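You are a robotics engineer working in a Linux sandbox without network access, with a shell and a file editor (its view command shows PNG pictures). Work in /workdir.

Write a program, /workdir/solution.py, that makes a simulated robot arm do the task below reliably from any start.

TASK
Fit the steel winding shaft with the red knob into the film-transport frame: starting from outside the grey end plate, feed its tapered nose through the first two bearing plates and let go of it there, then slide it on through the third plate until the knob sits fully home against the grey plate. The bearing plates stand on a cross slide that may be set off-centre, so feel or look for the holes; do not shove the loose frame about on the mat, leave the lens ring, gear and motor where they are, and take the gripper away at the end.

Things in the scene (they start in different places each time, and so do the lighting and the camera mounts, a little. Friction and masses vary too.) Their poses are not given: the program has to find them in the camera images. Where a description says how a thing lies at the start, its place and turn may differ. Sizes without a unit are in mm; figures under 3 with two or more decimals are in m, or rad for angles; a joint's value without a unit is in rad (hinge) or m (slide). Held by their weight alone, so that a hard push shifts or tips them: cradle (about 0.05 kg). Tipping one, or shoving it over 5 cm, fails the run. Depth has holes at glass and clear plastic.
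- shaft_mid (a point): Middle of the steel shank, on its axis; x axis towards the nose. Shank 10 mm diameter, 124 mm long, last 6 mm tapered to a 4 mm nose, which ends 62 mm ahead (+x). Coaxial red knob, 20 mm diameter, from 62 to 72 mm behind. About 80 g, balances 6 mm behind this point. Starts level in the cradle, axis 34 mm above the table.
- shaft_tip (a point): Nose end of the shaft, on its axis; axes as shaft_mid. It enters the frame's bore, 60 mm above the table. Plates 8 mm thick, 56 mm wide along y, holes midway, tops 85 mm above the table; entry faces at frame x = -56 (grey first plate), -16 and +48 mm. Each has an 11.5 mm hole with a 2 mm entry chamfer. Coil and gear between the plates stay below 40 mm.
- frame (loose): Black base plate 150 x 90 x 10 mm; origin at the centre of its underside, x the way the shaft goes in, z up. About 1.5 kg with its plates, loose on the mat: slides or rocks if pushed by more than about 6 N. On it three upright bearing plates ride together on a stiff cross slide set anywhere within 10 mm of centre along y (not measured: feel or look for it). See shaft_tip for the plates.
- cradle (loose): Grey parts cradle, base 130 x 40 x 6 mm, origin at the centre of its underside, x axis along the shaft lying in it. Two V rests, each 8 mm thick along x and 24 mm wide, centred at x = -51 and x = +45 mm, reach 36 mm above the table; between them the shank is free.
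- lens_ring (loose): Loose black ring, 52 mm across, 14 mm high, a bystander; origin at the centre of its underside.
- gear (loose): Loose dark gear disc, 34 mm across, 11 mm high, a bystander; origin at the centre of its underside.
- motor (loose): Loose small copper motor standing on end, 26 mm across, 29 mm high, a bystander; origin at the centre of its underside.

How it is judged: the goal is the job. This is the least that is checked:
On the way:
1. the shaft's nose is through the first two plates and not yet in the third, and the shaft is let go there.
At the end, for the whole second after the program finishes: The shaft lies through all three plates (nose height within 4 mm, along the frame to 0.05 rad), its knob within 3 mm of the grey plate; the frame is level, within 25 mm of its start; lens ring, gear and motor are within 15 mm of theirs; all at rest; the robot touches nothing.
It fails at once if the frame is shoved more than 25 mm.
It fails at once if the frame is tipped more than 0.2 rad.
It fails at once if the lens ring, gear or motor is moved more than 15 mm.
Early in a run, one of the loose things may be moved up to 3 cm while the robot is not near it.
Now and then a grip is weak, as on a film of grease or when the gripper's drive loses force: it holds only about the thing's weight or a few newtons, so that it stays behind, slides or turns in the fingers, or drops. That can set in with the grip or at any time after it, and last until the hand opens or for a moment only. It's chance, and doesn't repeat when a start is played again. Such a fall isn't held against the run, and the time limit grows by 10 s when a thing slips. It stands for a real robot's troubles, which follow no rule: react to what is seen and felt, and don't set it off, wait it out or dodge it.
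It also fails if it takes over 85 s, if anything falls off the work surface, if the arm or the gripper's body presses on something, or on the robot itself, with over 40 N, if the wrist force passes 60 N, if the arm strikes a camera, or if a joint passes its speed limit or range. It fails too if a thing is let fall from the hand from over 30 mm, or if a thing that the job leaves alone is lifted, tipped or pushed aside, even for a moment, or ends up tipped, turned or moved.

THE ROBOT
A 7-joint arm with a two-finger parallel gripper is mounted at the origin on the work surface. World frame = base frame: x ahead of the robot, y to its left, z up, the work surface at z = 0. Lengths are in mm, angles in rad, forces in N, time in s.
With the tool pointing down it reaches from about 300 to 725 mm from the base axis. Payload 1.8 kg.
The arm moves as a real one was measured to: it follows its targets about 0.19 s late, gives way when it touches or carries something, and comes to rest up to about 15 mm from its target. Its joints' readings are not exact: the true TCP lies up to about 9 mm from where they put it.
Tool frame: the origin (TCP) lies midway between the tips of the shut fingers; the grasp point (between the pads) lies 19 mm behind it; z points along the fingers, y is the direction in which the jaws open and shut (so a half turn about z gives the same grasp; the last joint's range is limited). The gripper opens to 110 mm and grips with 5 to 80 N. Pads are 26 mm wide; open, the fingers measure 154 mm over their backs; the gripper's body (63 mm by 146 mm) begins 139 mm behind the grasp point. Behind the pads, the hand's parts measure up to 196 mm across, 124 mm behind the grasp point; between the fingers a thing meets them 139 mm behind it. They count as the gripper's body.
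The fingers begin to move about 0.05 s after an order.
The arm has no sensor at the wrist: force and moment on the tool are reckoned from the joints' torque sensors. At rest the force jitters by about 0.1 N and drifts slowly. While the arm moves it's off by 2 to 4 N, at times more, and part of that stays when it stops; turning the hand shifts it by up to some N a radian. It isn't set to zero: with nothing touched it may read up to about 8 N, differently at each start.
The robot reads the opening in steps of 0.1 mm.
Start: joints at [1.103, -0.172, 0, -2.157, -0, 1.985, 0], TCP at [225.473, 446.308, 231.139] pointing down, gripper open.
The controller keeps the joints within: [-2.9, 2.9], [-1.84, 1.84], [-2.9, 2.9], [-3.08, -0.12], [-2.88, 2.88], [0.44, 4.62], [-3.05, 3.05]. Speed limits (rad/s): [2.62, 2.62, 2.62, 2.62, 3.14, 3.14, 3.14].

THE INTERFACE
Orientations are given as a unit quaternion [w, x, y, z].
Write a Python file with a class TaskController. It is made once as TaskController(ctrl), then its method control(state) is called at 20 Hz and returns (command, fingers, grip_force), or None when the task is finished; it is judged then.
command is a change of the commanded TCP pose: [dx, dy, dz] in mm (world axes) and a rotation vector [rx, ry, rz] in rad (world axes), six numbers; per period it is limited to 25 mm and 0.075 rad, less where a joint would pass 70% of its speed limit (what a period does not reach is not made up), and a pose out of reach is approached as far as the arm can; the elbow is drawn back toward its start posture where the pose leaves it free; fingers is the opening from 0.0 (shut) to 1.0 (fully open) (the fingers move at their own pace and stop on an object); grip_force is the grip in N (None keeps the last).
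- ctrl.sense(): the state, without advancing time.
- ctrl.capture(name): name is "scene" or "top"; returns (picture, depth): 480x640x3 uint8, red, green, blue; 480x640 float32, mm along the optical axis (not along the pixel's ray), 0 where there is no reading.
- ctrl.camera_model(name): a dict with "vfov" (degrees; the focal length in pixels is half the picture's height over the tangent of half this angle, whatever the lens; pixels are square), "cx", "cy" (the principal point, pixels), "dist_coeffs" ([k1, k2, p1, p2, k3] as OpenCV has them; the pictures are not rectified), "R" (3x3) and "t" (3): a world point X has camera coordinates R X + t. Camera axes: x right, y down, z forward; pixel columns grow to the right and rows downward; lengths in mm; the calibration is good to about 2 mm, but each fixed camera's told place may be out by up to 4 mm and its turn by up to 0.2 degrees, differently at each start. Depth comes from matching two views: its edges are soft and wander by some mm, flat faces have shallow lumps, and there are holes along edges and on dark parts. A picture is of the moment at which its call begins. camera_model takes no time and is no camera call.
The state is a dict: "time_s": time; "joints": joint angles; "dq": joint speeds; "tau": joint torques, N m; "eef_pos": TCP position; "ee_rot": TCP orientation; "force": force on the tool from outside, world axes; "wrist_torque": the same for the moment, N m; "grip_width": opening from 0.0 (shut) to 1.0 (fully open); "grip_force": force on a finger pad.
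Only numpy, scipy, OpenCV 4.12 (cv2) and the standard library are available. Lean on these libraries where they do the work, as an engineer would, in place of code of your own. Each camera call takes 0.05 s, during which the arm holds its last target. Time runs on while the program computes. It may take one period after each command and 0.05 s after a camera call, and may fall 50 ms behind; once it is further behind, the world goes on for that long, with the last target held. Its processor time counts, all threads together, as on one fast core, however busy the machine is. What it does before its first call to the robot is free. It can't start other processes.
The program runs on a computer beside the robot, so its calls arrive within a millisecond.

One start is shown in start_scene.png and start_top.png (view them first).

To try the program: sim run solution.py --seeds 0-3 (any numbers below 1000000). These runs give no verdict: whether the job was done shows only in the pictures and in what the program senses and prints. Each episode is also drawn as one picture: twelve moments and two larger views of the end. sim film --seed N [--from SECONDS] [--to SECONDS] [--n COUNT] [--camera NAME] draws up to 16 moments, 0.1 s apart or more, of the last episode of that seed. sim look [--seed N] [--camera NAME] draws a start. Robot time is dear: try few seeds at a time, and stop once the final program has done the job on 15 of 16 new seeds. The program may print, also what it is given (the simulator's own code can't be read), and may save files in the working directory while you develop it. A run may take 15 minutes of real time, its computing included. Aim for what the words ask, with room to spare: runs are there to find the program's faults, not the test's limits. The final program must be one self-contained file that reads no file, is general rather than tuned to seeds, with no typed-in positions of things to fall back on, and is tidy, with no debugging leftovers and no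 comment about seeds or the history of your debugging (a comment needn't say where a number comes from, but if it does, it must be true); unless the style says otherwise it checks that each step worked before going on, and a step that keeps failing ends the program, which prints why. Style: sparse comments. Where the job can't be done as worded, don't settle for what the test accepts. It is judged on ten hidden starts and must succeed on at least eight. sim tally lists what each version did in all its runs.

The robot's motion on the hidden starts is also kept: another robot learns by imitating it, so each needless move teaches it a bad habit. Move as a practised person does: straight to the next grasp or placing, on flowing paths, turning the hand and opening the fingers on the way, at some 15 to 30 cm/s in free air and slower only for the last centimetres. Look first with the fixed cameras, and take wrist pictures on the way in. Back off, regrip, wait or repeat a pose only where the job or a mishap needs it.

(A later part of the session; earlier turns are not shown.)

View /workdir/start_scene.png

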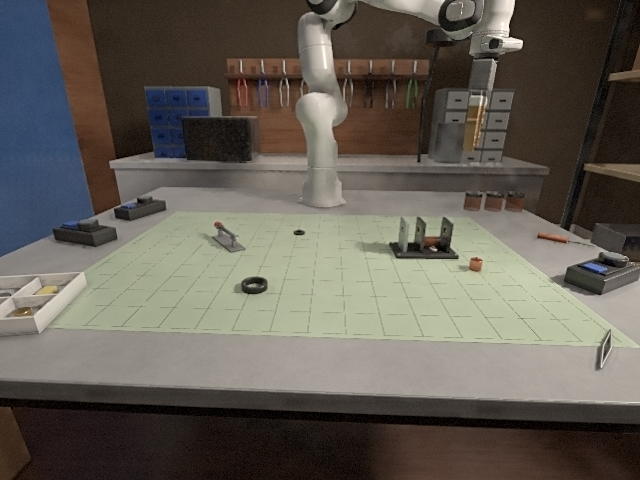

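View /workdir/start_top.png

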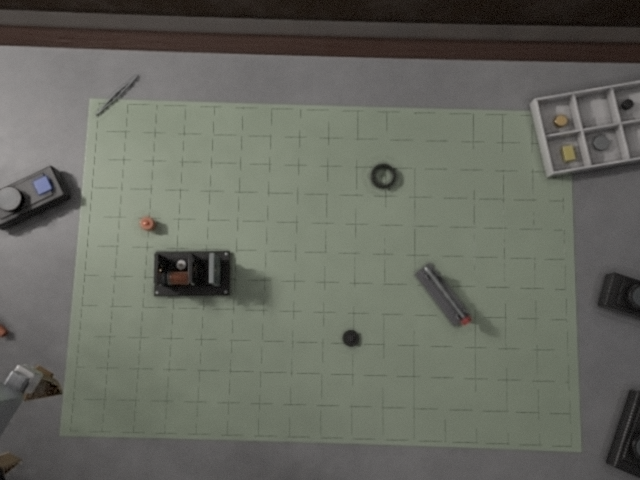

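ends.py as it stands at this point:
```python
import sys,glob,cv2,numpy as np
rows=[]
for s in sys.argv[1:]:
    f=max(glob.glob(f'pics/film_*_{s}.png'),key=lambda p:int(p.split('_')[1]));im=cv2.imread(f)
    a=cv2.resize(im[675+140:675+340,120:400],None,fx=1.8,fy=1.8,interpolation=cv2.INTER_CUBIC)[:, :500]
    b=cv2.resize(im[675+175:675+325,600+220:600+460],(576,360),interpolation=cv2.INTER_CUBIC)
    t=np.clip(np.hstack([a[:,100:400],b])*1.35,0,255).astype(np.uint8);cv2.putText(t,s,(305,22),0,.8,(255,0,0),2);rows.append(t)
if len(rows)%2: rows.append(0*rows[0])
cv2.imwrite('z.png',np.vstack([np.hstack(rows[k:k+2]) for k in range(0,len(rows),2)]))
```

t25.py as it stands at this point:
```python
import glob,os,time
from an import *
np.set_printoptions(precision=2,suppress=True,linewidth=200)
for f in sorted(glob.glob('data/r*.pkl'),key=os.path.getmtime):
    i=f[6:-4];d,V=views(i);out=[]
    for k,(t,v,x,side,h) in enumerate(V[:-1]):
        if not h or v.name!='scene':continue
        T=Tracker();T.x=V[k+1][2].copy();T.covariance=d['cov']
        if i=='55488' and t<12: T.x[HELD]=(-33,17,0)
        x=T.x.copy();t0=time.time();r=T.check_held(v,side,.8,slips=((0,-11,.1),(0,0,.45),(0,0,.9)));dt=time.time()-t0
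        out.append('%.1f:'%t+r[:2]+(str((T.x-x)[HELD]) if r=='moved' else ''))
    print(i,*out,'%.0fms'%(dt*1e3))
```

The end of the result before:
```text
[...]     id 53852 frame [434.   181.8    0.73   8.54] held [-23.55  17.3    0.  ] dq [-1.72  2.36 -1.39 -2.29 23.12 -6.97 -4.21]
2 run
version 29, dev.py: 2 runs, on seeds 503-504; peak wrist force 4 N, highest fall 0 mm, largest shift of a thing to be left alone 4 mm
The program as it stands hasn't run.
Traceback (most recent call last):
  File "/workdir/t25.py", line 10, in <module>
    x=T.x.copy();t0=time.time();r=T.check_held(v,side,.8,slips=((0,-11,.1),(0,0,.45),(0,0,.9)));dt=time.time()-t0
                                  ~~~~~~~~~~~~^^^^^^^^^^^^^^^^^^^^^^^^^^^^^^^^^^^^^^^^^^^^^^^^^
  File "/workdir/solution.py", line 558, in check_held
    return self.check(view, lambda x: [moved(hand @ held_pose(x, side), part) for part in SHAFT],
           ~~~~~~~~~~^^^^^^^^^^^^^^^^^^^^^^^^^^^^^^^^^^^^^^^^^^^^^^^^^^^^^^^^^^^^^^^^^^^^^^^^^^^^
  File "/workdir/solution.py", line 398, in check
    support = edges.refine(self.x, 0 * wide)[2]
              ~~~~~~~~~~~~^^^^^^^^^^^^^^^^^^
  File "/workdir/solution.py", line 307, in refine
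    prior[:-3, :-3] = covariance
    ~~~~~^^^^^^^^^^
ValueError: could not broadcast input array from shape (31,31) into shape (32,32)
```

```bash
cd /workdir && export OMP_NUM_THREADS=1; sed -i "s/;T.covariance=d\['cov'\]//" t25.py; python3 t25.py | grep -E '55488|53066|52664' | cut -c1-200; md5sum solution.py; sim run solution.py --seeds 600-603 | grep -v -e drawn -e printed; sim tally | tail -1
```

```text
53066 6.5:mo[-1.9   8.12  0.01] 7.0:mo[-2.41  8.22  0.01] 8.7:mo[-2.61  8.8   0.  ] 9.7:th 11.0:th 11.7:th 11.9:th 17.0:th 85ms
52664 5.8:th 7.5:th 7.7:th 9.7:mo[-2.16 -2.64 -0.03] 10.8:mo[-1.89 -3.59 -0.03] 16.6:mo[-2.28 -1.83 -0.09] 116ms
55488 7.0:hi 8.4:mo[-0.53 -1.15  0.62] 8.6:mo[-0.23 -1.29  0.63] 9.8:mo[ 2.11 -1.32  0.63] 10.4:mo[-0.    0.65  0.58] 10.7:mo[-0.    1.36  0.6 ] 10.8:mo[-0.    1.    0.59] 11.1:mo[-0.    0.95  0.59] 1
f2680ebefdb233d983386f12cb517e95  solution.py
seed 600: ran (17.37 s, 0.12 s of it while the program computed)
  peaks (forces smoothed over 0.04 s; joint_speed as a share of its limit): {'wrist_N': 3.59, 'joint_speed': 0.34}
    Done: the knob was felt to meet the grey plate.
seed 601: ran (18.85 s, 0.15 s of it while the program computed)
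  peaks (forces smoothed over 0.04 s; joint_speed as a share of its limit): {'wrist_N': 2.88, 'joint_speed': 0.33}
    Done: the knob was felt to meet the grey plate.
seed 602: ran (18.44 s, 0.19 s of it while the program computed)
  peaks (forces smoothed over 0.04 s; joint_speed as a share of its limit): {'wrist_N': 3.61, 'joint_speed': 0.33}
    Done: the knob was felt to meet the grey plate.
seed 603: ran (18.98 s, 0.13 s of it while the program computed)
  peaks (forces smoothed over 0.04 s; joint_speed as a share of its limit): {'wrist_N': 2.39, 'joint_speed': 0.57}
    Done: the knob was felt to meet the grey plate.
4 run
version 30, solution.py as it stands: 4 runs, on seeds 600-603; peak wrist force 4 N, highest fall 0 mm, largest shift of a thing to be left alone 2 mm
```

```bash
cd /workdir && sim run solution.py --seeds 604-607 | grep -v -e drawn -e printed; sim tally | tail -1; python3 ends.py 600 601 602 603 604 605 606 607
```

View /workdir/z.png

```text
seed 604: ran (19.62 s, 0.22 s of it while the program computed)
  peaks (forces smoothed over 0.04 s; joint_speed as a share of its limit): {'wrist_N': 2.98, 'joint_speed': 0.6}
    Done: the knob was felt to meet the grey plate.
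seed 605: ran (17.1 s, 0.1 s of it while the program computed)
  peaks (forces smoothed over 0.04 s; joint_speed as a share of its limit): {'wrist_N': 2.73, 'joint_speed': 0.31}
    Done: the knob was felt to meet the grey plate.
seed 606: ran (19.27 s, 0.17 s of it while the program computed)
  peaks (forces smoothed over 0.04 s; joint_speed as a share of its limit): {'wrist_N': 3.77, 'joint_speed': 0.35}
    Done: the knob was felt to meet the grey plate.
seed 607: ran (18.22 s, 0.12 s of it while the program computed)
  peaks (forces smoothed over 0.04 s; joint_speed as a share of its limit): {'wrist_N': 2.35, 'joint_speed': 0.39}
    Done: the knob was felt to meet the grey plate.
4 run
version 30, solution.py as it stands: 8 runs, on seeds 600-607; peak wrist force 4 N, highest fall 0 mm, largest shift of a thing to be left alone 2 mm
```

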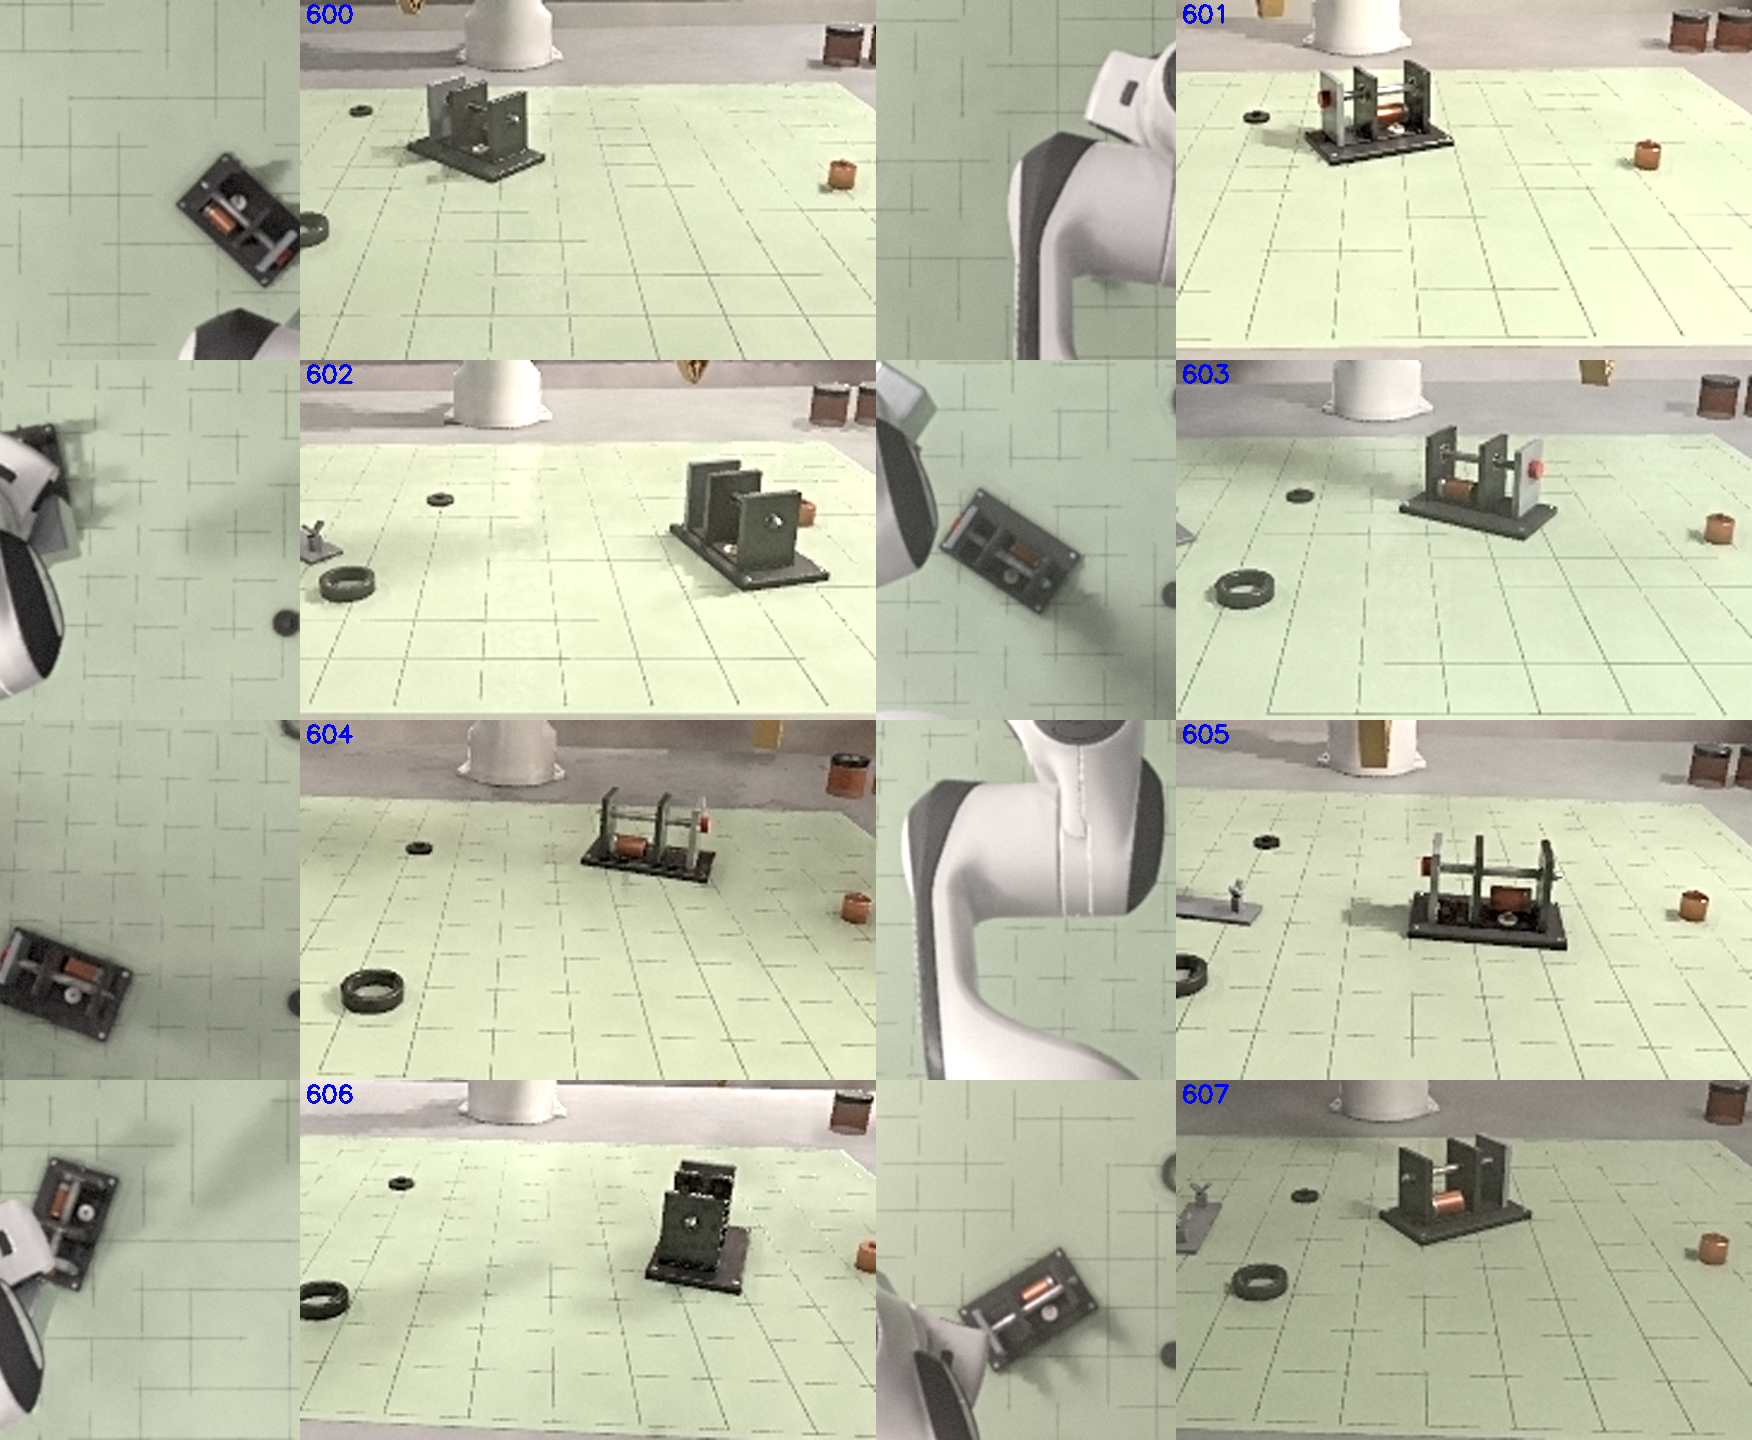

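```bash
cd /workdir && sim run solution.py --seeds 608-611 | grep -v -e drawn -e printed; sim tally | tail -1
```

```text
seed 608: ran (19.27 s, 0.12 s of it while the program computed)
  peaks (forces smoothed over 0.04 s; joint_speed as a share of its limit): {'wrist_N': 3.14, 'joint_speed': 0.31}
    Done: the knob was felt to meet the grey plate.
seed 609: ran (17.0 s, 0.1 s of it while the program computed)
  peaks (forces smoothed over 0.04 s; joint_speed as a share of its limit): {'wrist_N': 3.12, 'joint_speed': 0.31}
    Done: the knob was felt to meet the grey plate.
seed 610: ran (18.66 s, 0.16 s of it while the program computed)
  peaks (forces smoothed over 0.04 s; joint_speed as a share of its limit): {'wrist_N': 2.32, 'joint_speed': 0.52}
    Done: the knob was felt to meet the grey plate.
seed 611: ran (18.52 s, 0.17 s of it while the program computed)
  peaks (forces smoothed over 0.04 s; joint_speed as a share of its limit): {'wrist_N': 4.11, 'joint_speed': 0.34}
    Done: the knob was felt to meet the grey plate.
4 run
version 30, solution.py as it stands: 12 runs, on seeds 600-611; peak wrist force 4 N, highest fall 0 mm, largest shift of a thing to be left alone 2 mm
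```

```bash
cd /workdir && sim run solution.py --seeds 612-615 | grep -v -e drawn -e printed; sim tally; python3 ends.py 608 609 610 611 612 613 614 615; md5sum solution.py; grep -n '#' solution.py; grep -nE 'open\(|print|import' solution.py; wc -l solution.py
```

View /workdir/z.png

```text
seed 612: ran (21.51 s, 0.11 s of it while the program computed)
  peaks (forces smoothed over 0.04 s; joint_speed as a share of its limit): {'wrist_N': 3.64, 'joint_speed': 0.39}
    Done: the knob was felt to meet the grey plate.
seed 613: ran (18.8 s, 0.1 s of it while the program computed)
  peaks (forces smoothed over 0.04 s; joint_speed as a share of its limit): {'wrist_N': 1.92, 'joint_speed': 0.34}
    Done: the knob was felt to meet the grey plate.
seed 614: ran (18.82 s, 0.12 s of it while the program computed)
  peaks (forces smoothed over 0.04 s; joint_speed as a share of its limit): {'wrist_N': 3.01, 'joint_speed': 0.55}
    Done: the knob was felt to meet the grey plate.
seed 615: ran (19.57 s, 0.12 s of it while the program computed)
  peaks (forces smoothed over 0.04 s; joint_speed as a share of its limit): {'wrist_N': 3.18, 'joint_speed': 0.59}
    Done: the knob was felt to meet the grey plate.
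4 run
versions 1-18: 43 runs
version 19, dev.py: 1 runs, on seeds 200; peak wrist force 3 N, highest fall 0 mm, largest shift of a thing to be left alone 2 mm
version 20, solution.py: 9 runs, on seeds 200,210-217; peak wrist force 4 N, highest fall 0 mm, largest shift of a thing to be left alone 3 mm
version 21, dev.py: 1 runs, on seeds 217; peak wrist force 1 N, highest fall 0 mm, largest shift of a thing to be left alone 0 mm
version 22, peek.py: 24 runs, on seeds 300-323; peak wrist force 0 N, highest fall 0 mm, largest shift of a thing to be left alone 0 mm
version 23, solution.py: 4 runs, on seeds 400-403; peak wrist force 5 N, highest fall 12 mm, largest shift of a thing to be left alone 7 mm
version 24, f1.py: 1 runs, on seeds 402; peak wrist force 8 N, highest fall 0 mm, largest shift of a thing to be left alone 12 mm
version 25, f1.py: 1 runs, on seeds 402; peak wrist force 6 N, highest fall 10 mm, largest shift of a thing to be left alone 6 mm
version 26, f1.py: 1 runs, on seeds 402; peak wrist force 3 N, highest fall 0 mm, largest shift of a thing to be left alone 1 mm
version 27, solution.py: 8 runs, on seeds 500-507; peak wrist force 4 N, highest fall 0 mm, largest shift of a thing to be left alone 6 mm
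version 28, dev.py: 4 runs, on seeds 501,503-504,506; peak wrist force 4 N, highest fall 0 mm, largest shift of a thing to be left alone 6 mm
version 29, dev.py: 2 runs, on seeds 503-504; peak wrist force 4 N, highest fall 0 mm, largest shift of a thing to be left alone 4 mm
version 30, solution.py as it stands: 16 runs, on seeds 600-615; peak wrist force 4 N, highest fall 0 mm, largest shift of a thing to be left alone 2 mm
f2680ebefdb233d983386f12cb517e95  solution.py
18:# Franka arm: modified DH rows (a, d, alpha in quarter turns)
21:READING_ERROR = np.array([-0.8, 2.3, -1.3, -5.0, 22.0, -6.0, -9.0]) / 1000  # first guess, refined from the pictures
28:THROUGH_TWO, HOME = 48.0, 124.0  # depths of the nose behind the entry face
34:# Filter state. Frame: x, y, yaw, slide. Loose shaft: x, y, z, yaw, tilt. Held shaft: grasp place, depth, tilt.
37:TRAIL = 31  # seconds by which a moving hand seems to lag in the pictures
304:            # Each picture has errors of its own: a small shift, and edges creeping towards their dark side.
440:        # The bright gear rides on the cross slide and shows its setting more clearly than the dark plates.
447:        # The copper parts can look as red as the knob, but have no cradle beside them.
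549:            return "hidden"  # seen from the side, a shaft on the mat merges with its shadow
557:            return "hidden"  # seen end-on, the shaft is lost among the fingers' ribs
995:            # The wrist moment shows a force at the fingertips with less noise than the force reading does.
6:import itertools
7:from collections import deque
9:import cv2
10:import numpy as np
11:from scipy import ndimage
12:from scipy.spatial import ConvexHull
13:from scipy.spatial.transform import Rotation
701:            print(f"Stopped: {failure}.")
1165:        print("Done: the knob was felt to meet the grey plate.")
1165 solution.py
```

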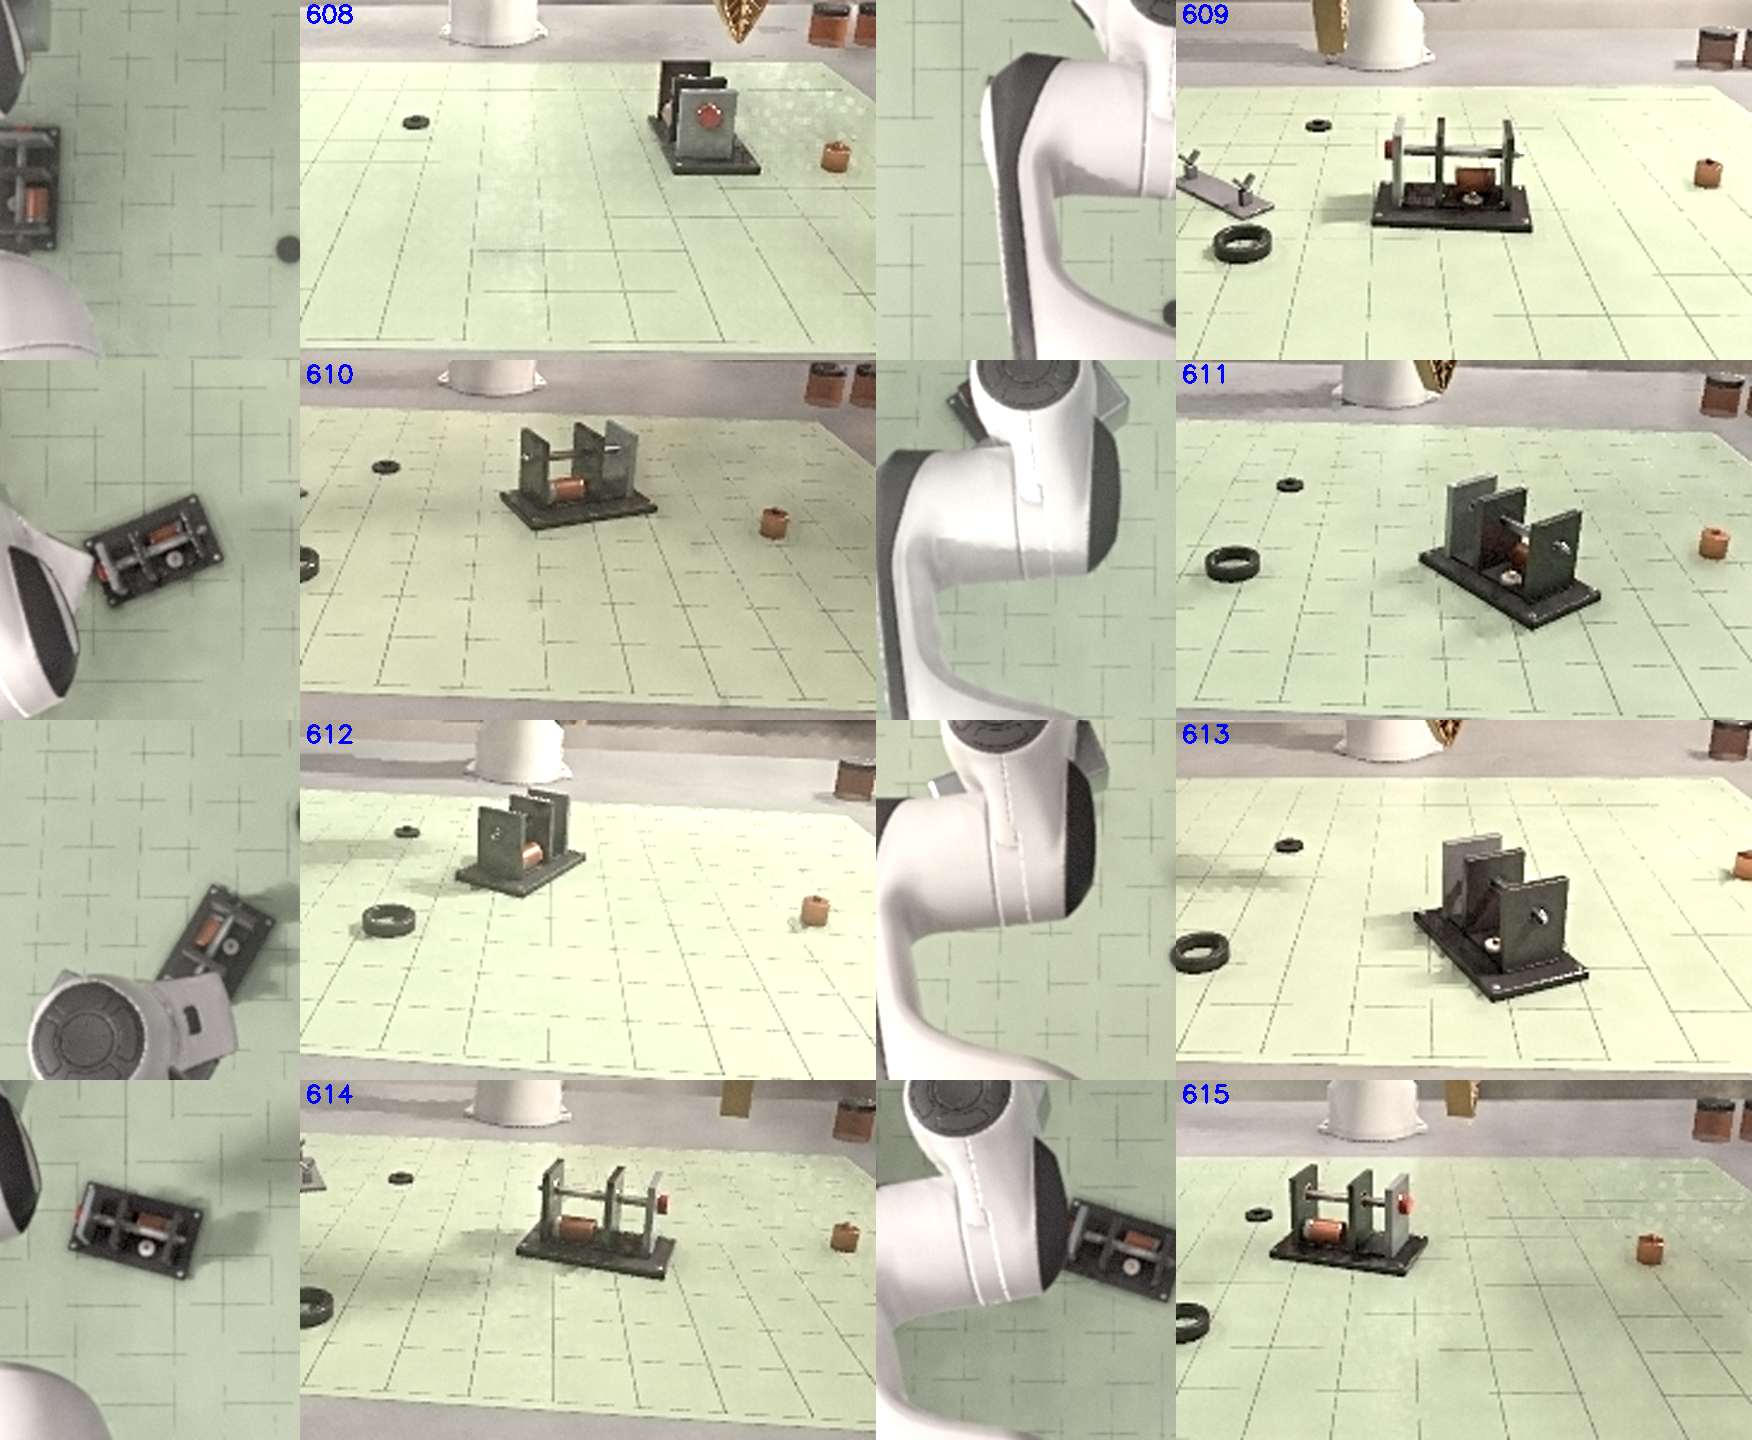

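```bash
cd /workdir && sim film --seed 612 --from 4 --to 19 --n 16 --camera scene; cp $(ls -t pics/part_*_612.png | head -1) z.png
```

View /workdir/z.png

```text
picture: /workdir/pics/part_5_612.png
```

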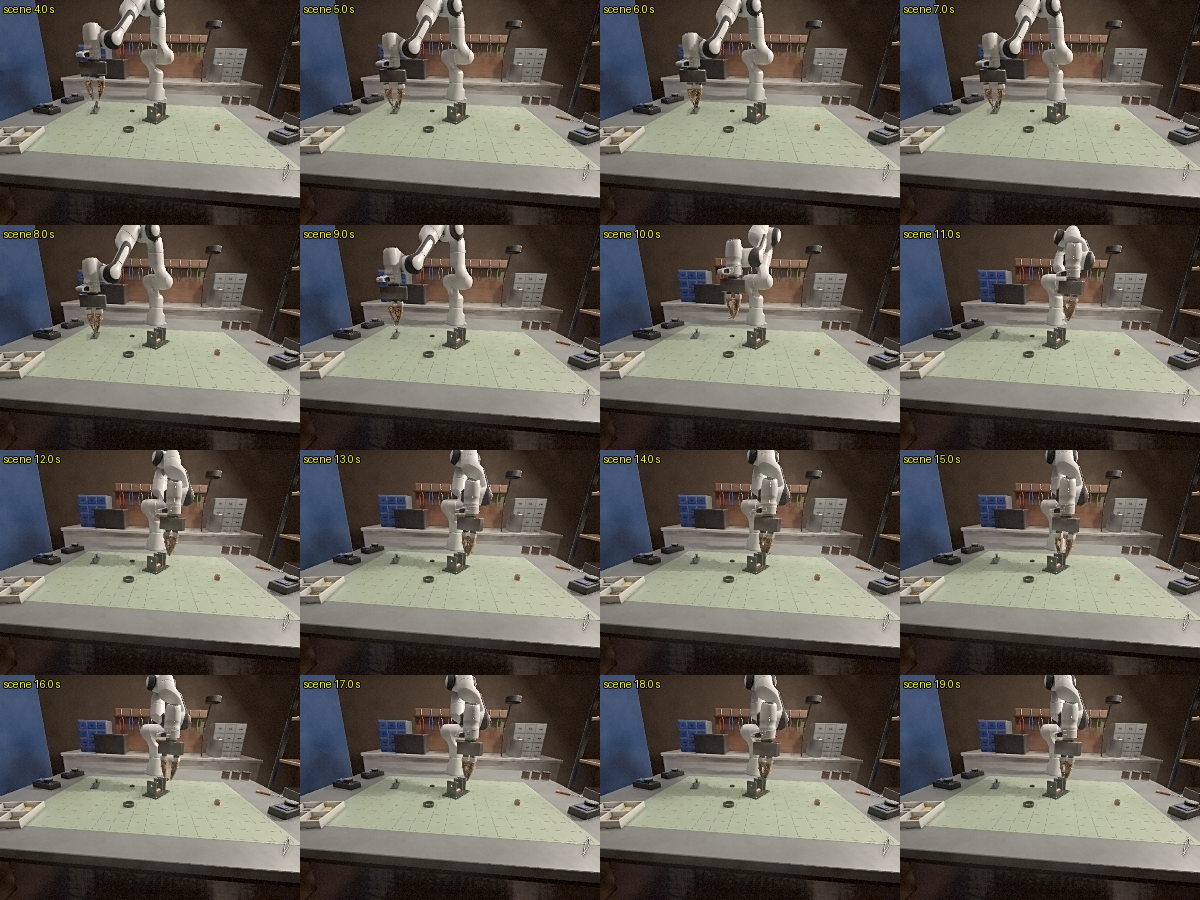

